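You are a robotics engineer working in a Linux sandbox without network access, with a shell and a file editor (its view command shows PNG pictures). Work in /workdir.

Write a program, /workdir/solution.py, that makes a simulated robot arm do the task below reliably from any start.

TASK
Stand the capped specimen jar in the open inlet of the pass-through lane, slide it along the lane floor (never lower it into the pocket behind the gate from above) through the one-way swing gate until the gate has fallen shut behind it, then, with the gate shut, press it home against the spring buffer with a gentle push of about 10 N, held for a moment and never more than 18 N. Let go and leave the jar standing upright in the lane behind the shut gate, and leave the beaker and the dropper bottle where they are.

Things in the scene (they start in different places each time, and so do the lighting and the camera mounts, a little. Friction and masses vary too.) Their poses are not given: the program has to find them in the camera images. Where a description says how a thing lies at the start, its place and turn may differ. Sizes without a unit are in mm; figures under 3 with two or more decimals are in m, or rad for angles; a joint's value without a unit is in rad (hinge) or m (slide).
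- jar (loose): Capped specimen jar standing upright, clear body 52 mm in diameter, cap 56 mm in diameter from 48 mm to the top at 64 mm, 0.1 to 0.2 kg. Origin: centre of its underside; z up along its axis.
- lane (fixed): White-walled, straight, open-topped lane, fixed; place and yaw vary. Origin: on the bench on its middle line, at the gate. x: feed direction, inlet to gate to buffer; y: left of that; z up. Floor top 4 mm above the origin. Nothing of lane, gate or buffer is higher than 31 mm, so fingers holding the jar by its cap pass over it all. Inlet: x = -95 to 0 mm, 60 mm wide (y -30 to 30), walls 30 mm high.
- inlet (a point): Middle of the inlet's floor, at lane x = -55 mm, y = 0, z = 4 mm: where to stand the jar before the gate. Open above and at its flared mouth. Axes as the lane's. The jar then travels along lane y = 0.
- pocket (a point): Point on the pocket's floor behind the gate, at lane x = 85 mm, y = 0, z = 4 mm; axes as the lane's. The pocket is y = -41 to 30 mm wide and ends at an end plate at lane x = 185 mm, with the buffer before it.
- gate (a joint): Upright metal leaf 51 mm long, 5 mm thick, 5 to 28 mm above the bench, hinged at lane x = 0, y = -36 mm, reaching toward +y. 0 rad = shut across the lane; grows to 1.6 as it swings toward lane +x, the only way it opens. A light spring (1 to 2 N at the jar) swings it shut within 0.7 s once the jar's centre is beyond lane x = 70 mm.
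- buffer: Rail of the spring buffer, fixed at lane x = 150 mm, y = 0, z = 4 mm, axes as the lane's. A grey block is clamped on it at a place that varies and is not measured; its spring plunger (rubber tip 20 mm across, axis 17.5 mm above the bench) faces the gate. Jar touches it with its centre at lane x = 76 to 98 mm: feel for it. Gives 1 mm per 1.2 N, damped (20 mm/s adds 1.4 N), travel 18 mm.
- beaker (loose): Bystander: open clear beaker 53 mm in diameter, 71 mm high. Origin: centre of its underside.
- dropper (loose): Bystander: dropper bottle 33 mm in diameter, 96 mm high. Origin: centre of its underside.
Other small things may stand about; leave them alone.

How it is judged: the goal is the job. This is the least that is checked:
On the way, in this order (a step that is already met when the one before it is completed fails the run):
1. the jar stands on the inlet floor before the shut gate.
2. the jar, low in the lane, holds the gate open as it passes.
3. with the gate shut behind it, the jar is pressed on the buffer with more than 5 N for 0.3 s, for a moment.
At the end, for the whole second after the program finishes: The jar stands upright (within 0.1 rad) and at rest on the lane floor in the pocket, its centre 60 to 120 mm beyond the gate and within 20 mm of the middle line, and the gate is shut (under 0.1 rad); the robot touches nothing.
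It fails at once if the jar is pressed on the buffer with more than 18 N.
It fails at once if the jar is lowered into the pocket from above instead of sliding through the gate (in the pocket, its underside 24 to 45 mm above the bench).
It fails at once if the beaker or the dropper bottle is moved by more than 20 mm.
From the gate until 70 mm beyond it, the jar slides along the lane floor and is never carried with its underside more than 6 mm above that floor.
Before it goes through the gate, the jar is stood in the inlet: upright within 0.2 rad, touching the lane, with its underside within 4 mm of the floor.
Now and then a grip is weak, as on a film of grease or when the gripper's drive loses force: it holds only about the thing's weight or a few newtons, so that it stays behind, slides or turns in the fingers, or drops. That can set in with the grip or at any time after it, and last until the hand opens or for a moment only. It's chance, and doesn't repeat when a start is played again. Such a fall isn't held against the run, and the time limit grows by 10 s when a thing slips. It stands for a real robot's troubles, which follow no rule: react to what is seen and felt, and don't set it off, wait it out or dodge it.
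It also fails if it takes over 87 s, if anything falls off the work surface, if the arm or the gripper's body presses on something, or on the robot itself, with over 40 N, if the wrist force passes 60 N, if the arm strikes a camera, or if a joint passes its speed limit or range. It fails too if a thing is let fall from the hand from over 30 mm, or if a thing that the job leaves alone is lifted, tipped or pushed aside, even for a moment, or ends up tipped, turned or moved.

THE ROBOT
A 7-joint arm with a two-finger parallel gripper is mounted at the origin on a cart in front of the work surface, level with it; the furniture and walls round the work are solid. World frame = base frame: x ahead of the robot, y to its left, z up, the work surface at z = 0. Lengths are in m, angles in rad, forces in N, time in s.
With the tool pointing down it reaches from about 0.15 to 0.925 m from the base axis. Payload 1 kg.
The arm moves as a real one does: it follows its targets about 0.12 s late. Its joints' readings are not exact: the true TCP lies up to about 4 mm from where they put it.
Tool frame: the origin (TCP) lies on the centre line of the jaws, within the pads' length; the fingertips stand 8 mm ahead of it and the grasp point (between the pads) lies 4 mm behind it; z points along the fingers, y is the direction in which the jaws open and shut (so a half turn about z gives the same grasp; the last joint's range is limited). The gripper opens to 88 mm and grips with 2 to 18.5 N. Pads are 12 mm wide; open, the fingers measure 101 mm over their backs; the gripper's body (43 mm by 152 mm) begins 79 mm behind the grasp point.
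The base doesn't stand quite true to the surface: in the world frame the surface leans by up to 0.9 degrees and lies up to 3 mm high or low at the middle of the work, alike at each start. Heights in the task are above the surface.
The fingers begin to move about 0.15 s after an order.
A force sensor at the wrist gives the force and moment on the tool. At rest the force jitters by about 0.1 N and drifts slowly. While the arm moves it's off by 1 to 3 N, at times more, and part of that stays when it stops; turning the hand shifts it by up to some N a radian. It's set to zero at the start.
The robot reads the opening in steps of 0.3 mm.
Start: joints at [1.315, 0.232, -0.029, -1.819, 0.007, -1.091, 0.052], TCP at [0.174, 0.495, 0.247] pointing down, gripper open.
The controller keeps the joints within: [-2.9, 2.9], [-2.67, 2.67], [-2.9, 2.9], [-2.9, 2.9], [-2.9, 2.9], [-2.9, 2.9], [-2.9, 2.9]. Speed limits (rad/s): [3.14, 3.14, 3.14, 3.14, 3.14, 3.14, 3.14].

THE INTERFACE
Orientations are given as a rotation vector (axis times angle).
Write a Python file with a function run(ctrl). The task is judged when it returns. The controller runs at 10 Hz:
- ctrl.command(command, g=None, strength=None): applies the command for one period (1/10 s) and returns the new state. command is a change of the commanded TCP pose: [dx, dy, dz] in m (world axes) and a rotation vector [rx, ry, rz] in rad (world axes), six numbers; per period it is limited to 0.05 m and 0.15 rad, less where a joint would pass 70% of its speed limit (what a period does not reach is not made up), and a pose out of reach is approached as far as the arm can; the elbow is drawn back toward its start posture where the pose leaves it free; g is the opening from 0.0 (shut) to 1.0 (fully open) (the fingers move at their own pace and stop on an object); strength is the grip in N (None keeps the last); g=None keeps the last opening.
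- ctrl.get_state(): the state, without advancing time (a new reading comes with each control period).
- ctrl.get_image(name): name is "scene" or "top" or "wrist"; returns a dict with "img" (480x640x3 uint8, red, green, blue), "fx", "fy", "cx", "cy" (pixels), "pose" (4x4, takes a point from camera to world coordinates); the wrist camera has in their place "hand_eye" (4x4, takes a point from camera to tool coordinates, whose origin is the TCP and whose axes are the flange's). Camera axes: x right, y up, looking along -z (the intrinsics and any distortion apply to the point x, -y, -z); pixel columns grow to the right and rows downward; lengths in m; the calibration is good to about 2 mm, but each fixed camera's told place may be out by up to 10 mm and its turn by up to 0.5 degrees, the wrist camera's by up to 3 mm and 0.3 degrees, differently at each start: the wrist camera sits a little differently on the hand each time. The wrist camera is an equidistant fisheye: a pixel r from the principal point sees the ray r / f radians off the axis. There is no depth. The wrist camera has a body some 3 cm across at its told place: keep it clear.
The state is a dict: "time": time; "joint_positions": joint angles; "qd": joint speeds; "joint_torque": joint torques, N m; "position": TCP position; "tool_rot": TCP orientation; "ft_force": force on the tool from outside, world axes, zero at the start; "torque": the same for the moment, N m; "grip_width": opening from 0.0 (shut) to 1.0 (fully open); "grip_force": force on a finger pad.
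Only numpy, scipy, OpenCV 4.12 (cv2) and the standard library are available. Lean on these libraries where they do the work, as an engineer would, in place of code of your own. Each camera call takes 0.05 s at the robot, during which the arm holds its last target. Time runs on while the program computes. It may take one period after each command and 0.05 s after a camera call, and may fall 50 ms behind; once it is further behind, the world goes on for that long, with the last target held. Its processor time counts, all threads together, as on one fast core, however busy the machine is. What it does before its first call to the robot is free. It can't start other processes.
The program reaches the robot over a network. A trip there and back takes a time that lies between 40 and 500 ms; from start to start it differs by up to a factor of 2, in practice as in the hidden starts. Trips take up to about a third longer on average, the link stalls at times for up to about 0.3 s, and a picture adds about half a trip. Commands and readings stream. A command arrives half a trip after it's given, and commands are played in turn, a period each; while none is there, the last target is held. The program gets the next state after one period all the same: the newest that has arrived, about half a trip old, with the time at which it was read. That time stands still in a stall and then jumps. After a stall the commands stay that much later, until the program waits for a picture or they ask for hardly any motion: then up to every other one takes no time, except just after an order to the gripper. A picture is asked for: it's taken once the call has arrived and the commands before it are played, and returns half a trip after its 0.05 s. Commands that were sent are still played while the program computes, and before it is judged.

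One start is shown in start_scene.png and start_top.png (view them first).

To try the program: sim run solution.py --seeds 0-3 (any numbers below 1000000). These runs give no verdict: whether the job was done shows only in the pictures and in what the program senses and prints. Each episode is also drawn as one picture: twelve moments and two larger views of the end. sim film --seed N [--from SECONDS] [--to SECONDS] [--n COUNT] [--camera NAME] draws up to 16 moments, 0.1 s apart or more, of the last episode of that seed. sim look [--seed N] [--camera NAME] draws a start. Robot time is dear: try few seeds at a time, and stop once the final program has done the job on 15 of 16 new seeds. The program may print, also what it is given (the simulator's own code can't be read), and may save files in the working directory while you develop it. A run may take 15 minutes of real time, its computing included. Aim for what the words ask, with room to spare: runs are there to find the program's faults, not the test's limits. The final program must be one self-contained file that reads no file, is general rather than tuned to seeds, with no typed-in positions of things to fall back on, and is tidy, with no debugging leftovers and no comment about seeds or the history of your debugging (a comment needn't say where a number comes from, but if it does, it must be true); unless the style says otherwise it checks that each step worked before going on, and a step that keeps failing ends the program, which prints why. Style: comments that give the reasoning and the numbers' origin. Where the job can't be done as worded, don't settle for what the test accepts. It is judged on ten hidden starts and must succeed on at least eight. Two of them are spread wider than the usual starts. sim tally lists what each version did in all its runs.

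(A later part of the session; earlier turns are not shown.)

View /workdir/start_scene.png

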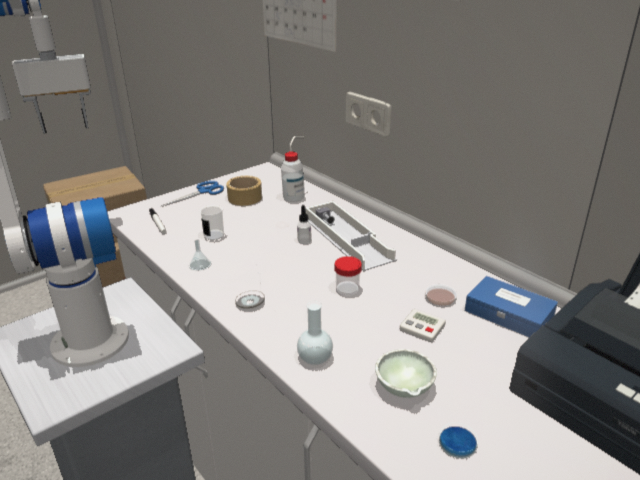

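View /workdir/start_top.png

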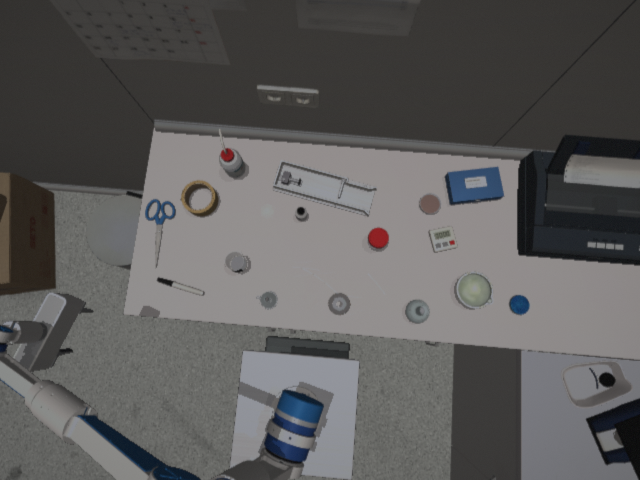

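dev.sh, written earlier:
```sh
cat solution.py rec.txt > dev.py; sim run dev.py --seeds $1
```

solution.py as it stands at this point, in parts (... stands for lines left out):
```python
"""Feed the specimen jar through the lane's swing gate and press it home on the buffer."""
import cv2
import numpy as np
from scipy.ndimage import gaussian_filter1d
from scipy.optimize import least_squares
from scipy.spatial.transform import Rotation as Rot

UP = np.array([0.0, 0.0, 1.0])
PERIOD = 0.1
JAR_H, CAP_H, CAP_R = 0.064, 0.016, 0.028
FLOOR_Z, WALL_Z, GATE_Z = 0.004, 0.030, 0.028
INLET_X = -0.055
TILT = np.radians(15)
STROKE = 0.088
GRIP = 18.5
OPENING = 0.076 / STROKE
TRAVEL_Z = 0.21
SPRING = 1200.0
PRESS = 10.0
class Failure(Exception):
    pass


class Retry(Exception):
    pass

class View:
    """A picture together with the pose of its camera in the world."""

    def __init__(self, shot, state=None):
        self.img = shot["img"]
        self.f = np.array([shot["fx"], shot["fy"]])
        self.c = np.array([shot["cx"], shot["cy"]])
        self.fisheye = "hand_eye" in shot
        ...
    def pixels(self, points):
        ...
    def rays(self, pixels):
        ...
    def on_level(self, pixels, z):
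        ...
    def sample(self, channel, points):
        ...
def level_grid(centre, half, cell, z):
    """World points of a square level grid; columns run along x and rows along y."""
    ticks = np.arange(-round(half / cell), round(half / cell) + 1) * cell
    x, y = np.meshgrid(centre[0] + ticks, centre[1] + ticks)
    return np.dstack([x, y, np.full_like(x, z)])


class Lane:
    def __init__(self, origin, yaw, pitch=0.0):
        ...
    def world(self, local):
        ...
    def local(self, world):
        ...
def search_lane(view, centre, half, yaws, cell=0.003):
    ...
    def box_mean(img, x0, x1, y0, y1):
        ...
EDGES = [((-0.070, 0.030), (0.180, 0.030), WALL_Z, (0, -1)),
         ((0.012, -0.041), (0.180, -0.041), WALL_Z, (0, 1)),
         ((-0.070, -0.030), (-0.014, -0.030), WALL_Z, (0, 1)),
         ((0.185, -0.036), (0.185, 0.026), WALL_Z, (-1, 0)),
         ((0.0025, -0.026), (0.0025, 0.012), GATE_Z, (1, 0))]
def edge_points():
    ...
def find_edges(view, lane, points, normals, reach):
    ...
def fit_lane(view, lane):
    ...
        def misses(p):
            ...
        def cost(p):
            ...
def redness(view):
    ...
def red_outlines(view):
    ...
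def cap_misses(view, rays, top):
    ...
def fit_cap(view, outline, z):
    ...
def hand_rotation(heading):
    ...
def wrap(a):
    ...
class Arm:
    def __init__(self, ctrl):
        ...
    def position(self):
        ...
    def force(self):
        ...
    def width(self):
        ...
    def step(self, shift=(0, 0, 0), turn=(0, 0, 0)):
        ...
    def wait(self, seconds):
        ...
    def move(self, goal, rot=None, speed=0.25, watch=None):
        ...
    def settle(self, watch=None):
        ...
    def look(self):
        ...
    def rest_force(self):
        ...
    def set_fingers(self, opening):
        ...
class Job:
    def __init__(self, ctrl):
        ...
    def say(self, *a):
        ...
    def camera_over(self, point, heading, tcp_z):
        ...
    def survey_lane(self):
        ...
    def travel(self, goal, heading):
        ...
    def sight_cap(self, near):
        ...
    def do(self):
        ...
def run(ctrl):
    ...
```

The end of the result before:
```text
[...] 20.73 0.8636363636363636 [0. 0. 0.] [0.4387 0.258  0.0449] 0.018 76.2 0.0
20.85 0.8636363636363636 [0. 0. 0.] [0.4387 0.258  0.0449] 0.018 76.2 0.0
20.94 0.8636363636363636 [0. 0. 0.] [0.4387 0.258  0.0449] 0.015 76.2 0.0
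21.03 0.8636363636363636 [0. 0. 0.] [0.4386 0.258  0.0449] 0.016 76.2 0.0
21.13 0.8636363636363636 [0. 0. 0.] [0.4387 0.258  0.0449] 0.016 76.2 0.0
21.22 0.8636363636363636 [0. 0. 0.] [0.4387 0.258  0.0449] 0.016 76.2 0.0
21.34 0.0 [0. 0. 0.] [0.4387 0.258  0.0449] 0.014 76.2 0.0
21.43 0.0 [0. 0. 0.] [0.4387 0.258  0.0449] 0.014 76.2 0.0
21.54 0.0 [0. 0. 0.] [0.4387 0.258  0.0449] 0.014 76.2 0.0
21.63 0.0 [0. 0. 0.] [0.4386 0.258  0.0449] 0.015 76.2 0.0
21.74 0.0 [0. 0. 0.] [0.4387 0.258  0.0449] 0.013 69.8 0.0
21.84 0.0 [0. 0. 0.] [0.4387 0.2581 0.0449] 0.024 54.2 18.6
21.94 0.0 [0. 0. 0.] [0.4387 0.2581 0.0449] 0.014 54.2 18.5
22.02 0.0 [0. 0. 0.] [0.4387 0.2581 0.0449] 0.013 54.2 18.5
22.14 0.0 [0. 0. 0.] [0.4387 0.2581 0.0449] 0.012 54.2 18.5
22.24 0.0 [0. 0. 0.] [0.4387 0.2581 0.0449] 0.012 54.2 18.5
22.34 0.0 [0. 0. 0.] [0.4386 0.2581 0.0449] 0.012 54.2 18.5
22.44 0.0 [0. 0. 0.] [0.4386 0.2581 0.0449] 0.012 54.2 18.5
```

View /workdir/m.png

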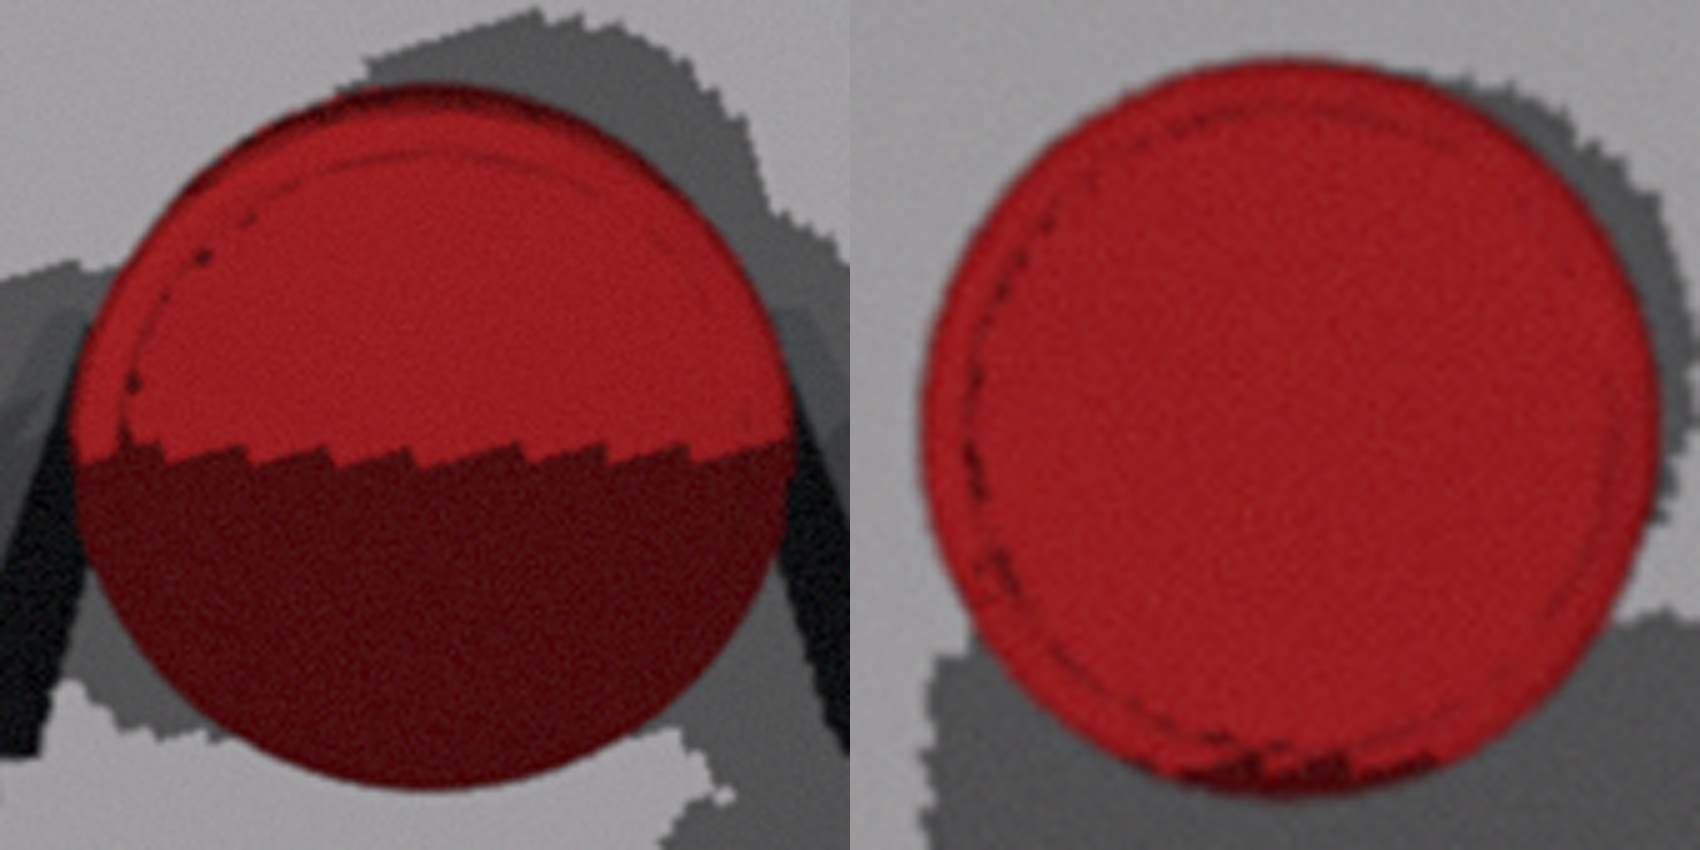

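```bash
cd /workdir; cat > solution.py <<'E'
"""Feed the specimen jar through the lane's swing gate and press it home on the buffer.

The top camera finds lane and jar roughly. The wrist camera then measures both, and the jar
again once it is held, so most of that camera's mounting error cancels. Height on the lane
floor and the push on the buffer are found by feel.
"""
import cv2
import numpy as np
from scipy.ndimage import gaussian_filter1d
from scipy.optimize import least_squares
from scipy.spatial.transform import Rotation as Rot
from scipy.sparse import coo_matrix
from scipy.sparse.csgraph import dijkstra

UP = np.array([0.0, 0.0, 1.0])
PERIOD = 0.1

# Sizes from the task.
JAR_H, CAP_H = 0.064, 0.016
FLOOR_Z, WALL_Z, GATE_Z = 0.004, 0.030, 0.028
INLET_X = -0.055
STROKE = 0.088
PUSH = 10.0

CAP_R = 0.0272     # The cap's radius as the wrist camera sees it (measured; 28 mm nominal).
PAST_GATE_X = 0.075  # The gate shuts beyond 70 mm; the buffer is met at 76 mm at the earliest.
GRIP = 18.5        # The most there is: the push acts 40 mm below the pads and tries to tip the jar.
OPENING = 0.076 / STROKE  # 10 mm of play on each side of the cap.
# The jaws close along the lane, so the rear pad pushes the jar rather than dragging it. That puts
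# the wrist camera on the side of the back wall; leaning the hand about the jaw axis draws the
# camera in from 76 to 37 mm and makes it look straight down, and the pads still lie flat on the cap.
TILT = np.radians(15)
GRASP_DEPTH = 0.016  # TCP below the cap's top: the fingertips then pass 11 mm above the walls.
LOOK_Z = 0.13      # TCP height for wrist pictures: the whole lane is in view, above the 96 mm dropper.
TRAVEL_Z = 0.20    # TCP height of the empty hand between places.
FLOOR_LOAD = 2.5   # N the floor should take: the jar's weight (1 to 2 N) and a little more.


class Failure(Exception):
    """The job cannot go on."""


class Retry(Exception):
    """A step went wrong in a way that letting go and gripping afresh may cure."""


def wrap(angle):
    return (angle + np.pi) % (2 * np.pi) - np.pi


# ---------------------------------------------------------------- cameras

class View:
    """A picture together with the pose of its camera in the world."""

    def __init__(self, shot, state=None):
        self.rgb = shot["img"].astype(np.float32)
        self.f = np.array([shot["fx"], shot["fy"]])
        self.c = np.array([shot["cx"], shot["cy"]])
        self.fisheye = "hand_eye" in shot
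        if self.fisheye:
            tool = Rot.from_rotvec(state["tool_rot"]).as_matrix()
            rot = tool @ shot["hand_eye"][:3, :3]
            self.eye = state["position"] + tool @ shot["hand_eye"][:3, 3]
        else:
            rot, self.eye = shot["pose"][:3, :3], shot["pose"][:3, 3]
        self.rot = rot * [1, -1, -1]  # x right, y down, z forward
        # In log brightness an edge is about as strong in shadow as in full light.
        self.log = np.log(self.rgb.mean(axis=2) + 8.0)

    def pixels(self, points):
        q = (points - self.eye) @ self.rot
        if self.fisheye:
            r = np.hypot(q[..., 0], q[..., 1]) + 1e-12
            scale = np.arctan2(r, q[..., 2]) / r
        else:
            scale = 1.0 / q[..., 2]
        return self.c + self.f * q[..., :2] * scale[..., None]

    def rays(self, pixels):
        q = (pixels - self.c) / self.f
        r = np.linalg.norm(q, axis=-1, keepdims=True) + 1e-12
        angle = r if self.fisheye else np.arctan(r)
        return np.concatenate([q / r * np.sin(angle), np.cos(angle)], axis=-1) @ self.rot.T

    def on_level(self, pixels, z):
        rays = self.rays(pixels)
        return self.eye + rays * ((z - self.eye[2]) / rays[..., 2:])

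    def sample(self, channel, points):
        """Values of an image-sized array at a 2-D array of world points."""
        uv = self.pixels(points).astype(np.float32)
        return cv2.remap(channel, uv, None, cv2.INTER_LINEAR, borderMode=cv2.BORDER_REPLICATE)


def level_grid(centre, half, cell, z):
    """World points of a square level grid; columns run along x and rows along y."""
    ticks = np.arange(-round(half / cell), round(half / cell) + 1) * cell
    x, y = np.meshgrid(centre[0] + ticks, centre[1] + ticks)
    return np.dstack([x, y, np.full_like(x, z)])


# The square in front of the base that covers the arm's reach.
REACH_CENTRE, REACH_HALF = (0.5, 0.0), 0.6


# ---------------------------------------------------------------- the lane

class Lane:
    """The lane's frame. It is taken as level: its slight lean is followed by feel."""

    def __init__(self, origin, yaw):
        self.origin, self.yaw = np.array(origin, float), yaw
        self.axes = Rot.from_euler("z", yaw).as_matrix()

    def world(self, local):
        return self.origin + np.asarray(local) @ self.axes.T

    def local(self, world):
        return (world - self.origin) @ self.axes


def search_lane(view, centre, half, yaws, cell):
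    """Rough pose: where the walls, the end plate, the gate and the dark buffer all show at once."""
    flat = view.sample(view.log, level_grid(centre, half, cell, WALL_Z))
    dark = np.minimum(cv2.morphologyEx(flat, cv2.MORPH_BLACKHAT, np.ones((15, 15), np.uint8)), 0.8)
    mid = (len(flat) - 1) / 2

    def box_mean(img, x0, x1, y0, y1):
        """For each cell taken as the lane's origin, the mean over a box in lane coordinates."""
        size = round((x1 - x0) / cell) | 1, round((y1 - y0) / cell) | 1
        shift = np.float32([[1, 0, -round((x0 + x1) / 2 / cell)], [0, 1, -round((y0 + y1) / 2 / cell)]])
        return cv2.warpAffine(cv2.blur(img, size), shift, img.shape, flags=cv2.INTER_NEAREST)

    best_score, best = -1.0, None
    for yaw in yaws:
        turn = cv2.getRotationMatrix2D((mid, mid), np.degrees(yaw), 1.0)
        img = cv2.warpAffine(flat, turn, flat.shape, borderMode=cv2.BORDER_REPLICATE)
        # Slopes are capped, so that a few hard shadow edges cannot outvote the faint white walls.
        gx, gy = (np.minimum(np.abs(cv2.Sobel(img, cv2.CV_32F, *d)) / 8, 0.08) for d in ((1, 0), (0, 1)))
        along, across = gy - gx, gx - gy
        parts = [box_mean(along, -0.070, 0.180, 0.027, 0.037),
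                 box_mean(along, 0.0, 0.180, -0.048, -0.038),
                 box_mean(along, -0.070, -0.015, -0.037, -0.027),
                 box_mean(across, 0.182, 0.192, -0.036, 0.026),
                 box_mean(across, -0.005, 0.005, -0.028, 0.012),
                 0.1 * box_mean(cv2.warpAffine(dark, turn, flat.shape), 0.115, 0.165, -0.008, 0.008)]
        _, score, _, at = cv2.minMaxLoc(np.maximum(parts, 0.002).prod(axis=0))
        if score > best_score:
            xy = centre[:2] + (cv2.invertAffineTransform(turn) @ [*at, 1.0] - mid) * cell
            best_score, best = score, Lane([*xy, 0.0], yaw)
    return best


# Seen from above the pocket, each of these top edges has a bright top on one side and a dark
# upright face on the other: start, end, height, and the direction toward the dark side.
GATE_EDGE = ((0.0025, -0.026), (0.0025, 0.012), GATE_Z, (1, 0))
LANE_EDGES = [((-0.070, 0.030), (0.180, 0.030), WALL_Z, (0, -1)),
              ((0.012, -0.041), (0.180, -0.041), WALL_Z, (0, 1)),
              ((-0.070, -0.030), (-0.014, -0.030), WALL_Z, (0, 1)),
              ((0.185, -0.036), (0.185, 0.026), WALL_Z, (-1, 0)),
              GATE_EDGE]
FAINTEST_EDGE = 0.02  # Fall of log brightness per mm.


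def edge_points(start, end, z, normal):
    xy = np.linspace(start, end, int(np.linalg.norm(np.subtract(end, start)) / 0.004))
    return np.c_[xy, np.full(len(xy), z)], np.tile([*normal, 0.0], (len(xy), 1))


def edge_falls(view, lane, points, normals, reach):
    """Offsets along each point's normal, and the fall of log brightness per mm at each of them."""
    step, pad = 0.0002, 5
    count = round(reach / step) + pad
    offsets = np.arange(-count, count + 1) * step
    line = points[:, None] + offsets[:, None] * normals[:, None]
    tangent = np.cross(normals, UP)[:, None]
    profile = np.mean([view.sample(view.log, lane.world(line + t * tangent))
                       for t in np.linspace(-0.002, 0.002, 5)], axis=0)
    fall = -gaussian_filter1d(profile, 2.0, axis=1, order=1) * (0.001 / step)
    return offsets[pad:-pad], fall[:, pad:-pad]


def fit_lane(view, lane):
    """Refine the pose on the top edges. Also gives the share of the worst edge that was matched."""
    edges = [edge_points(*edge) for edge in LANE_EDGES]
    points, normals = (np.vstack(column) for column in zip(*edges))
    which = np.repeat(np.arange(len(edges)), [len(p) for p, _ in edges])

    def misses(pose, rays):
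        trial = Lane(pose[:3], pose[3])
        eye, way = trial.local(view.eye), rays @ trial.axes
        hits = eye + way * ((points[:, 2] - eye[2]) / way[:, 2])[:, None]
        return ((hits - points) * normals).sum(axis=1)

    for reach in (0.007, 0.004, 0.002, 0.0015):
        offsets, fall = edge_falls(view, lane, points, normals, reach)
        rays = view.rays(view.pixels(lane.world(points + offsets[fall.argmax(axis=1), None] * normals)))
        seen = fall.max(axis=1) > FAINTEST_EDGE
        # The last term is a weak pull of the bench toward z = 0.
        pose = least_squares(lambda p: np.r_[misses(p, rays)[seen], 0.03 * p[2]], [*lane.origin, lane.yaw],
                             loss="cauchy", f_scale=reach / 4, x_scale=0.001).x
        lane = Lane(pose[:3], pose[3])
    matched = seen & (np.abs(misses(pose, rays)) < 0.001)
    return lane, min(matched[which == k].mean() for k in range(len(edges)))


def gate_is_shut(view, lane):
    """Whether the leaf's edge runs square across the lane, within 4 mm of where it was surveyed."""
    _, fall = edge_falls(view, lane, *edge_points(*GATE_EDGE), 0.004)
    return np.median(fall, axis=0).max() > FAINTEST_EDGE


# ---------------------------------------------------------------- the jar

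def red_outlines(view):
    redness = (view.rgb[..., 0] - view.rgb[..., 1:].max(axis=2)) / (view.rgb[..., 0] + 20.0)
    outlines, _ = cv2.findContours((redness > 0.35).astype(np.uint8), cv2.RETR_EXTERNAL, cv2.CHAIN_APPROX_NONE)
    return [o[:, 0].astype(float) for o in outlines if len(o) > 25]


def spot_cap(view):
    """Rough place of the cap in the top picture: the red patch most like a disc of its size, or None."""
    best_error, best = 0.005, None  # The wash bottle's smaller red cap is off by about 11 mm.
    for outline in red_outlines(view):
        rim = view.on_level(outline, JAR_H)
        centre = rim.mean(axis=0)
        error = np.abs(np.linalg.norm(rim - centre, axis=1) - CAP_R).mean()
        if error < best_error and np.abs(centre[:2] - REACH_CENTRE).max() < REACH_HALF:
            best_error, best = error, centre
    return best


def fit_cap(view, outline, z):
    """Centre of the top of an upright cap with this outline, and the share of the outline it explains."""
    outward = outline - outline.mean(axis=0)
    outward /= np.linalg.norm(outward, axis=1, keepdims=True) + 1e-9
    offsets = np.linspace(-4, 4, 41)
    lines = (outline[:, None] + offsets[:, None] * outward[:, None]).astype(np.float32)
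    chroma = cv2.remap(view.rgb[..., 0] - view.rgb[..., 1:].mean(axis=2), lines, None, cv2.INTER_LINEAR)
    steepest = gaussian_filter1d(chroma, 3.0, axis=1, order=1).argmin(axis=1)
    rays = view.rays(outline + offsets[steepest, None] * outward)
    slope = rays[:, :2] / rays[:, 2:]

    def misses(top):
        """How far each ray passes outside the cap's cylinder."""
        at_top = view.eye[:2] + slope * (top[2] - view.eye[2]) - top[:2]
        depth = np.clip((at_top * slope).sum(axis=1) / ((slope ** 2).sum(axis=1) + 1e-12), 0.0, CAP_H)
        return np.linalg.norm(at_top - slope * depth[:, None], axis=1) - CAP_R

    top = view.on_level(outline, z).mean(axis=0)
    pixel = (view.eye[2] - z) / view.f[0]
    for scale in (4 * pixel, pixel / 2):
        top = least_squares(misses, top, loss="cauchy", f_scale=scale, x_scale=0.001).x
    return top, np.mean(np.abs(misses(top)) < 1.5 * pixel)


def measure_cap(view, z):
    """The cap in a wrist picture, if it shows upright and within 25 mm of height z; else None."""
    for outline in sorted(red_outlines(view), key=len, reverse=True)[:2]:
        top, explained = fit_cap(view, outline, z)
        if explained > 0.7 and abs(top[2] - z) < 0.025:
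            return top
    return None


# ---------------------------------------------------------------- the bench

def not_bench(view):
    """1 where a picture shows anything but the plain lit bench, shadows included."""
    logs = np.log(cv2.GaussianBlur(view.rgb, (0, 0), 0.7) + 8.0)
    small = cv2.resize(view.rgb, None, fx=0.25, fy=0.25, interpolation=cv2.INTER_AREA).astype(np.uint8)
    plain = cv2.resize(cv2.medianBlur(small, 25), view.log.shape[::-1]).astype(np.float32)
    odd = np.abs(logs - np.log(plain + 8.0)).max(axis=2) > 0.07
    return cv2.morphologyEx(odd.astype(np.uint8), cv2.MORPH_CLOSE, np.ones((7, 7), np.uint8)).astype(np.float32)


class BenchMap:
    CELL = 0.005

    def __init__(self, top, lane, cap):
        self.grid = level_grid(REACH_CENTRE, REACH_HALF, self.CELL, 0.03)
        things = top.sample(not_bench(top), self.grid) > 0.5
        things &= np.linalg.norm(self.grid[..., :2] - cap[:2], axis=2) > 0.036
        self.things = things
        x, y, _ = np.moveaxis(lane.local(self.grid), 2, 0)
        self.lane = (x > -0.10) & (x < 0.195) & (y > -0.05) & (y < 0.045)
        self.pocket = self.lane & (x > -0.005)

    def distance(self, mask):
        return cv2.distanceTransform((~mask).astype(np.uint8), cv2.DIST_L2, 5) * self.CELL

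    def cell(self, point):
        col, row = np.round((point[:2] - self.grid[0, 0, :2]) / self.CELL).astype(int)
        return row, col

    def route(self, start, goal):
        def near(mask, reach):
            return np.clip(1 - self.distance(mask) / reach, 0, 1) ** 2
        cost = 1 + 15 * near(self.things & ~self.lane, 0.08) + 8 * near(self.lane, 0.05) + 60 * near(self.pocket, 0.06)
        index = np.arange(cost.size).reshape(cost.shape)
        a = index[1:-1, 1:-1].ravel()
        links = [(a, a + dr * len(cost) + dc, np.hypot(dr, dc)) for dr, dc in ((0, 1), (1, 0), (1, 1), (1, -1))]
        weights = np.concatenate([(cost.flat[i] + cost.flat[j]) * d for i, j, d in links])
        graph = coo_matrix((weights, (np.concatenate([l[0] for l in links]), np.concatenate([l[1] for l in links]))), shape=(cost.size,) * 2)
        _, toward = dijkstra(graph, directed=False, indices=index[self.cell(goal)], return_predecessors=True)
        nodes = [index[self.cell(start)]]
        while toward[nodes[-1]] >= 0:
            nodes.append(toward[nodes[-1]])
        path = gaussian_filter1d(self.grid.reshape(-1, 3)[nodes, :2], 4.0, axis=0, mode="nearest")
        return np.vstack([start[:2], path, goal[:2]])

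    def grasp_heading(self, cap, wanted):
        offsets = self.grid[self.things][:, :2] - cap[:2]
        def cost(heading):
            jaw = np.array([-np.sin(heading), np.cos(heading)])
            gaps = np.hypot(np.abs(offsets @ jaw) - 0.045, offsets @ [jaw[1], -jaw[0]])
            return np.exp(-0.5 * (gaps / 0.012) ** 2).sum() + 5 * abs(heading - wanted)
        return min(wanted + np.radians(np.arange(-60, 61, 10)), key=cost)


# ---------------------------------------------------------------- the arm

def hand_rotation(heading):
    """Fingers down and leaning toward heading, the camera on that side, the jaws across it."""
    return Rot.from_euler("ZYX", [heading, -TILT, np.pi])


class Arm:
    """Keeps the commanded pose, since commands are changes of it and readings come 0.3 to 0.9 s late."""

    def __init__(self, ctrl):
        self.ctrl = ctrl
        self.state = ctrl.get_state()
        self.target = self.position.copy()
        self.rot = Rot.from_rotvec(self.state["tool_rot"])
        self.opening = OPENING
        self.fresh = True  # False while the link stalls and the last reading is repeated.
        self.holding = False

    @property
    def position(self):
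        return np.asarray(self.state["position"])

    @property
    def force(self):
        return np.asarray(self.state["ft_force"])

    @property
    def width(self):
        return self.state["grip_width"] * STROKE

    def step(self, shift=(0.0, 0.0, 0.0), turn=(0.0, 0.0, 0.0)):
        then = self.state["time"]
        self.state = self.ctrl.command(np.r_[shift, turn], g=self.opening, strength=GRIP)
        self.fresh = self.state["time"] > then
        self.target = self.target + shift
        self.rot = Rot.from_rotvec(turn) * self.rot
        if self.holding and self.width < 0.048:  # Even the jar's body is 52 mm wide.
            self.holding = False
            raise Retry("the jar has left the fingers")

    def wait(self, seconds):
        for _ in range(round(seconds / PERIOD)):
            self.step()

    def move(self, *waypoints, rot=None, speed=0.4, accel=1.0, watch=None):
        """One smooth move along the waypoints, the corners rounded."""
        path = np.vstack([self.target, *waypoints])
        run = np.r_[0, np.cumsum(np.linalg.norm(np.diff(path, axis=0), axis=1))]
        turn = np.zeros(3) if rot is None else (rot * self.rot.inv()).as_rotvec()
        # The profile 3u^2 - 2u^3 peaks at 1.5 times its mean speed, and at 6 in acceleration.
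        seconds = max(1.5 * run[-1] / speed, np.sqrt(6 * run[-1] / accel), 1.5 * np.linalg.norm(turn) / 1.1, PERIOD)
        u = np.linspace(0, 1, int(np.ceil(seconds / PERIOD)) + 1)
        share = 3 * u ** 2 - 2 * u ** 3
        points = np.column_stack([np.interp(share * run[-1], run, axis) for axis in path.T])
        shifts = np.diff(points, axis=0)
        if len(path) > 2:
            shifts = np.column_stack([np.convolve(axis, [0.25, 0.5, 0.25]) for axis in shifts.T])
        for shift, part in zip(shifts, np.r_[np.diff(share), 0, 0]):
            self.step(shift, turn * part)
            if watch:
                watch()

    def settle(self, watch=None):
        """Wait for the readings to show the arm at rest. In contact it stops short of its target."""
        for n in range(20):
            before = self.position
            self.step()
            if watch:
                watch()
            still = self.fresh and np.linalg.norm(self.position - before) < 0.0003
            if still and n >= (3 if np.linalg.norm(self.position - self.target) < 0.0015 else 9):
                return

    def go(self, *waypoints, rot=None):
        """A free move. What joint speed limits cut from a command is lost, so any shortfall is made up."""
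        for _ in range(3):
            self.move(*waypoints, rot=rot)
            self.settle()
            reached = Rot.from_rotvec(self.state["tool_rot"])
            if np.linalg.norm(self.position - self.target) < 0.003 and (reached * self.rot.inv()).magnitude() < 0.02:
                return
            waypoints, rot = [self.target], self.rot
            self.target, self.rot = self.position.copy(), reached
        raise Failure("the arm does not get to %s" % np.round(waypoints[-1], 3))

    def look(self):
        shot = self.ctrl.get_image("wrist")
        self.state = self.ctrl.get_state()
        return View(shot, self.state)

    def rest_force(self):
        readings = []
        for _ in range(3):
            self.step()
            readings.append(self.force)
        return np.mean(readings, axis=0)

    def close(self):
        self.opening = 0.0
        for _ in range(20):
            before = self.width
            self.step()
            if self.fresh and self.width < 0.062 and abs(self.width - before) < 0.0005:
                break
        if not 0.050 < self.width < 0.060:
            raise Retry("the fingers closed to %.0f mm, not on the cap" % (self.width * 1000))
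        self.holding = True

    def open(self):
        self.opening, self.holding = OPENING, False
        for _ in range(30):
            self.step()
            if self.width > OPENING * STROKE - 0.004:
                return
        raise Failure("the fingers do not open")


# ---------------------------------------------------------------- the job

class Job:
    def __init__(self, ctrl):
        self.ctrl = ctrl
        self.arm = Arm(ctrl)
        self.top = View(ctrl.get_image("top"))
        self.scene = View(ctrl.get_image("scene"))
        self.lane = self.heading = self.bench = None
        self.hang = None   # From the TCP to the centre of the held jar's underside.
        self.zero = None   # The wrist force with the jar hanging free.
        self.pressed = False

    def report(self, text):
        print("%5.1f s  %s" % (self.arm.state["time"], text))

    def jar(self):
        """The held jar's underside in lane coordinates, as last read."""
        return self.lane.local(self.arm.position + self.hang)

    def tcp_for(self, local):
        return self.lane.world(local) - self.hang

    def load(self):
        """Force on the held jar other than its weight, in lane axes."""
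        return (self.arm.force - self.zero) @ self.lane.axes

    def look_down_on(self, point, heading):
        """Put the wrist camera straight above a point and take a picture."""
        arm = self.arm
        goal = np.r_[point[:2] - 0.037 * np.array([np.cos(heading), np.sin(heading)]), LOOK_Z]
        if np.linalg.norm(goal[:2] - arm.target[:2]) < 0.06:
            way = [np.r_[arm.target[:2], LOOK_Z]]
        else:
            way = [np.r_[arm.target[:2], max(TRAVEL_Z, arm.target[2])], np.r_[goal[:2], TRAVEL_Z]]
        arm.go(*way, goal, rot=hand_rotation(heading))
        return arm.look()

    def survey_lane(self):
        lane = search_lane(self.top, np.array(REACH_CENTRE), REACH_HALF, np.radians(np.arange(0, 360, 3)), 0.003)
        # Of the two headings square to the lane, the outward one keeps the last joint near mid-range.
        bearing = np.arctan2(lane.origin[1], lane.origin[0])
        side = min((-np.pi / 2, np.pi / 2), key=lambda s: abs(wrap(lane.yaw + s - bearing)))
        for spot in (0.045, 0.07, 0.025):  # Another spot moves the hand's shadow.
            view = self.look_down_on(lane.world([spot, 0, 0]), lane.yaw + side)
            rough = search_lane(view, lane.origin, 0.24, lane.yaw + np.radians(np.arange(-6, 7, 1.5)), 0.002)
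            lane, matched = fit_lane(view, rough)
            self.report("lane at %s, yaw %.1f deg, match %.2f, eye %s" % (lane.origin.round(4), np.degrees(lane.yaw), matched, lane.local(view.eye).round(3)))
            if matched > 0.5 and abs(lane.local(view.eye)[1]) < 0.02:
                self.lane, self.heading = lane, wrap(lane.yaw + side)
                return
        raise Failure("the lane cannot be made out in the wrist pictures")

    def in_lane(self, point):
        x, y, _ = self.lane.local(point)
        return -0.085 < x < 0.150 and abs(y) < 0.02

    def grasp(self, rough):
        """Grip the standing jar by its cap."""
        arm = self.arm
        heading = self.heading if self.in_lane(rough) else self.bench.grasp_heading(rough, self.heading)
        cap = measure_cap(self.look_down_on(rough, heading), JAR_H)
        if cap is None:
            raise Retry("the jar does not show upright under the hand")
        self.report("cap at %s, heading %.0f" % (cap.round(4), np.degrees(heading)))
        # The pads' middle line crosses the jar's axis half way down the cap.
        hold = cap - CAP_H / 2 * UP + (GRASP_DEPTH - CAP_H / 2) * arm.rot.apply(UP)
        free = arm.force

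        def watch():
            if np.linalg.norm(arm.force - free) > 8:
                raise Retry("the fingers met something on the way down")

        arm.move(hold + 0.035 * UP, hold, speed=0.12, accel=0.4, watch=watch)
        arm.settle(watch)
        self.zero = arm.force - 1.5 * UP  # The jar's mean weight, until it has been lifted.
        arm.close()
        self.hang = cap - JAR_H * UP - arm.position

    def sight_held_jar(self):
        """Measure the jar in the hand. Gives how far it is from where it was, and the picture."""
        view = self.arm.look()
        cap = measure_cap(view, (self.arm.position + self.hang)[2] + JAR_H)
        if cap is None:
            raise Retry("the jar does not show upright in the hand")
        before, self.hang = self.hang, cap - JAR_H * UP - self.arm.position
        self.report("  hang %s moved %s w %.1f f %.1f" % ((self.hang * 1000).round(1), ((self.hang - before) * 1000).round(1), self.arm.width * 1000, self.arm.state["grip_force"]))
        return np.linalg.norm(self.hang - before), view

    def carry(self):
        """Take the jar to just above the inlet's walls."""
        arm = self.arm
        start = arm.position + self.hang
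        arm.move(arm.target + 0.010 * UP, speed=0.05)
        arm.settle()
        moved, _ = self.sight_held_jar()
        if moved > 0.005:
            raise Retry("the jar stayed behind when lifted")
        rot = hand_rotation(self.heading)
        self.hang = (rot * arm.rot.inv()).apply(self.hang)
        goal = self.lane.world([INLET_X, 0, WALL_Z + 0.012])
        route = self.bench.route(start, goal)
        height = 0.115
        way = np.c_[route, np.full(len(route), height)]
        arm.move(way - self.hang, goal - self.hang, rot=rot, speed=0.25, accel=0.6)
        arm.settle()

    def stand_in_inlet(self):
        arm = self.arm
        moved, _ = self.sight_held_jar()
        self.zero = arm.force

        def watch():
            if self.load()[2] > 5 and self.jar()[2] > 0.015:
                raise Retry("the jar came down on the inlet's wall")

        arm.move(self.tcp_for([INLET_X, 0, WALL_Z + 0.005]), self.tcp_for([INLET_X, 0, FLOOR_Z + 0.003]), speed=0.05, accel=0.2, watch=watch)
        arm.settle(watch)
        if self.load()[2] < 2:
            self.zero = arm.rest_force()
        for _ in range(50):
            if self.load()[2] > 1.2:
                break
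            arm.step(-0.0003 * UP * arm.fresh)
        else:
            raise Retry("no floor was felt in the inlet")
        floor = arm.position[2]
        arm.move(np.r_[arm.target[:2], floor - 0.0002])
        arm.wait(0.6)
        self.report("standing in the inlet at %s, load %s" % ((self.jar() * 1000).round(1), self.load().round(1)))
        return moved

    def creep(self, speed):
        """One period along the lane, keeping the jar lightly on the floor and off the walls."""
        _, side, lift = self.load()
        rise = np.clip(0.0003 * (lift - FLOOR_LOAD), -0.001, 0.003)
        drift = 0.0004 * (side - np.clip(side, -3, 3))
        self.arm.step(self.lane.axes @ [speed, drift, rise] * PERIOD * self.arm.fresh)

    def slide_through_gate(self):
        arm, lane = self.arm, self.lane
        x, y, z = lane.local(arm.target + self.hang)
        arm.move(self.tcp_for([x, 0, z]), speed=0.02)
        speed = 0.0
        while (left := PAST_GATE_X - lane.local(arm.target + self.hang)[0]) > 0.0003:
            speed = min(speed + 0.008, 0.03, 0.004 + 2.5 * left)
            self.creep(speed)
            if self.load()[0] < -8:
                raise Retry("the jar jams in the lane")
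        for _ in range(2):
            for _ in range(10):
                self.creep(0.0)
            moved, view = self.sight_held_jar()
            if moved > 0.003:
                raise Retry("the jar has shifted in the fingers")
            if gate_is_shut(view, lane):
                self.report("gate shut behind the jar at %s load %s" % ((self.jar() * 1000).round(1), self.load().round(1)))
                return
            arm.move(arm.target + 0.003 * lane.axes[:, 0], speed=0.02)
        raise Retry("the gate has not fallen shut")

    def press_home(self):
        arm = self.arm
        load = self.load()
        if abs(load[0]) < 2:
            self.zero = self.zero + load[0] * self.lane.axes[:, 0]
        held, touch, width = [], None, arm.width
        for _ in range(120):
            push, x = -self.load()[0], self.jar()[0]
            self.creep(np.clip(0.001 * (PUSH + 0.5 - push), -0.02, 0.008))
            if arm.fresh:
                held = held + [push] if abs(push - PUSH) < 1.2 else []
            if len(held) >= 8:
                break
            if touch is None and push > 3:
                touch = x - push / 1200
            if x > 0.118 or (touch and x > touch + 0.016) or arm.width > width + 0.002:
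                raise Retry("the jar gives way in the fingers under the push")
        else:
            raise Retry("the push does not settle")
        self.pressed = True
        self.report("pressed with %.1f N at %.1f, touch %.1f" % (np.mean(held), x * 1000, touch * 1000))
        self.back_off(x - PUSH / 1200 - 0.002)

    def back_off(self, x):
        arm = self.arm
        _, y, z = self.lane.local(arm.target + self.hang)
        arm.move(self.tcp_for([x, y, z]), speed=0.025)
        arm.settle()

    def let_go(self):
        arm = self.arm
        if arm.holding:
            x, _, z = self.jar()
            if self.in_lane(arm.position + self.hang) and z < 0.012 and self.load()[0] < -3:
                self.back_off(x + self.load()[0] / 1200 - 0.002)
        arm.open()

    def find_jar_again(self):
        arm = self.arm
        arm.go(np.r_[arm.target[:2], max(arm.target[2], LOOK_Z)])
        cap = measure_cap(arm.look(), JAR_H)
        if cap is None:
            arm.go(np.r_[arm.target[:2], 0.32])
            cap = measure_cap(arm.look(), JAR_H)
        if cap is None:
            raise Failure("the jar is not to be seen standing anywhere")
        return cap

    def check_end(self):
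        arm = self.arm
        arm.go(arm.target + 0.06 * UP)
        view = arm.look()
        cap = measure_cap(view, FLOOR_Z + JAR_H)
        if cap is None:
            raise Failure("the jar does not stand upright after letting go")
        x, y, z = self.lane.local(cap)
        if not (0.064 < x < 0.116 and abs(y) < 0.016 and gate_is_shut(view, self.lane)):
            raise Retry("the jar is not in its place behind the shut gate")
        self.report("done: the jar stands at lane x = %.0f mm, y = %.0f mm (%.1f), the gate is shut" % (x * 1000, y * 1000, z * 1000))

    def do(self):
        cap = spot_cap(self.top)
        if cap is None:
            raise Failure("the jar is not in the top picture")
        self.survey_lane()
        self.bench = BenchMap(self.top, self.lane, cap)
        for _ in range(5):
            try:
                self.grasp(cap)
                if self.in_lane(cap):
                    self.sight_held_jar()
                else:
                    self.carry()
                    if self.stand_in_inlet() > 0.003:
                        raise Retry("the jar slipped on the way")
                self.slide_through_gate()
                if not self.pressed:
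                    self.press_home()
                self.let_go()
                self.check_end()
                return
            except Retry as why:
                self.report("%s; trying again" % why)
                self.let_go()
                cap = self.find_jar_again()
        raise Failure("five tries have failed")


def run(ctrl):
    job = Job(ctrl)
    try:
        job.do()
    except Failure as why:
        job.report("giving up: %s" % why)
E
bash dev.sh 11,13,20,23 || bash dev.sh 11
```

```text
seed 11: ran (41.65 s, 1.24 s of it while the program computed)
  peaks (forces smoothed over 0.04 s; joint_speed as a share of its limit): {'wrist_N': 9.27, 'joint_speed': 0.33}
  printed:
      5.6 s  lane at [ 0.5883 -0.1122 -0.003 ], yaw 73.1 deg, match 1.00, eye [0.037 0.016 0.288]
      8.9 s  cap at [0.4115 0.1896 0.0618], heading 23
     12.8 s    hang [ -1.2  -1.7 -47.7] moved [ 0.7 -0.5  0.8] w 54.2 f 18.5
     19.3 s    hang [ -1.9  -0.5 -47.8] moved [ 0.1  0.  -0.1] w 54.2 f 18.5
     24.3 s  standing in the inlet at [-54.6  -0.5   2.5], load [-0.4 -0.6  4.3]
     30.6 s    hang [ -1.9  -0.5 -47.7] moved [-0.   0.   0.1] w 54.2 f 18.5
     30.6 s  gate shut behind the jar at [75.6 -1.1  3.2] load [0.  0.8 5.2]
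     35.8 s  pressed with 9.0 N at 88.5, touch 80.2
     40.3 s  done: the jar stands at lane x = 79 mm, y = -0 mm (67.1), the gate is shut
    d/run_17992249175.pkl
seed 13: ran (52.24 s, 1.13 s of it while the program computed)
  peaks (forces smoothed over 0.04 s; joint_speed as a share of its limit): {'wrist_N': 9.36, 'joint_speed': 0.24}
  printed:
      6.2 s  lane at [ 6.168e-01 -1.217e-01 -1.000e-04], yaw 81.1 deg, match 1.00, eye [0.048 0.002 0.285]
      9.8 s  cap at [0.5164 0.2309 0.0654], heading 41
     14.0 s    hang [ -1.2  -3.2 -58.6] moved [  0.6  -1.6 -10.1] w 54.2 f 5.2
     14.0 s  the jar stayed behind when lifted; trying again
     18.7 s  cap at [0.5165 0.2288 0.0649], heading 31
     23.4 s    hang [ -0.9  -2.5 -48.1] moved [ 1.1 -1.   0.7] w 54.5 f 18.5
     30.1 s    hang [ -2.3  -1.3 -48.1] moved [ 0. -0. -0.] w 54.5 f 18.5
     35.3 s  standing in the inlet at [-54.9  -1.3   2.5], load [-0.1 -0.4  5.5]
     41.7 s    hang [ -2.3  -1.3 -47.9] moved [ 0.  -0.   0.2] w 54.5 f 18.5
     41.7 s  gate shut behind the jar at [75.3 -0.2  4.3] load [-0.   0.2 -0.2]
     46.1 s  pressed with 9.2 N at 87.0, touch 78.7
     50.8 s  done: the jar stands at lane x = 78 mm, y = 0 mm (67.1), the gate is shut
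    d/run_17992249426.pkl
seed 20: ran (40.49 s, 1.07 s of it while the program computed)
  peaks (forces smoothed over 0.04 s; joint_speed as a share of its limit): {'wrist_N': 9.23, 'joint_speed': 0.44}
  printed:
      6.1 s  lane at [ 0.5757 -0.0518  0.001 ], yaw 90.2 deg, match 1.00, eye [0.037 0.009 0.284]
      8.8 s  cap at [0.4321 0.0087 0.064 ], heading 50
     13.2 s    hang [ -0.5  -1.2 -47.7] moved [0.7 0.8 0.6] w 54.5 f 18.5
     17.3 s    hang [ -1.2  -0.5 -47.7] moved [ 0. -0. -0.] w 54.5 f 18.5
     22.5 s  standing in the inlet at [-55.   -1.4   2.2], load [-0.4 -0.7  5. ]
     28.9 s    hang [ -1.2  -0.5 -47.6] moved [0.  0.  0.2] w 54.5 f 18.5
     28.9 s  gate shut behind the jar at [75.3 -0.1  3.9] load [0.2 0.2 0.1]
     34.5 s  pressed with 9.4 N at 94.2, touch 84.9
     39.0 s  done: the jar stands at lane x = 85 mm, y = 0 mm (67.1), the gate is shut
    d/run_17992249160.pkl
seed 23: ran (42.27 s, 1.11 s of it while the program computed)
  peaks (forces smoothed over 0.04 s; joint_speed as a share of its limit): {'wrist_N': 10.69, 'joint_speed': 0.32}
  printed:
      5.4 s  lane at [0.4781 0.0462 0.002 ], yaw 76.0 deg, match 0.78, eye [0.033 0.002 0.283]
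      8.5 s  cap at [0.4067 0.2856 0.0665], heading 46
     12.8 s    hang [ -1.1  -1.7 -48.2] moved [0.6 0.2 0.4] w 54.9 f 18.5
     17.5 s    hang [ -2.2   0.3 -48.3] moved [-0.2  0.2 -0.2] w 54.9 f 18.5
     22.5 s  standing in the inlet at [-54.6  -0.8   2.4], load [-0.1 -0.7  4.8]
     28.9 s    hang [ -2.1   0.2 -47.9] moved [ 0.1 -0.1  0.4] w 54.9 f 18.5
     28.9 s  gate shut behind the jar at [76.  -1.3  3.5] load [-0.8  0.8  6.6]
     35.6 s  pressed with 9.3 N at 100.0, touch 90.6
     40.8 s  done: the jar stands at lane x = 91 mm, y = -0 mm (67.2), the gate is shut
    d/run_17992249240.pkl
seed 11 drawn, picture: /workdir/pics/film_7_11.png
seed 13 drawn, picture: /workdir/pics/film_7_13.png
seed 20 drawn, picture: /workdir/pics/film_7_20.png
seed 23 drawn, picture: /workdir/pics/film_7_23.png
4 run
```

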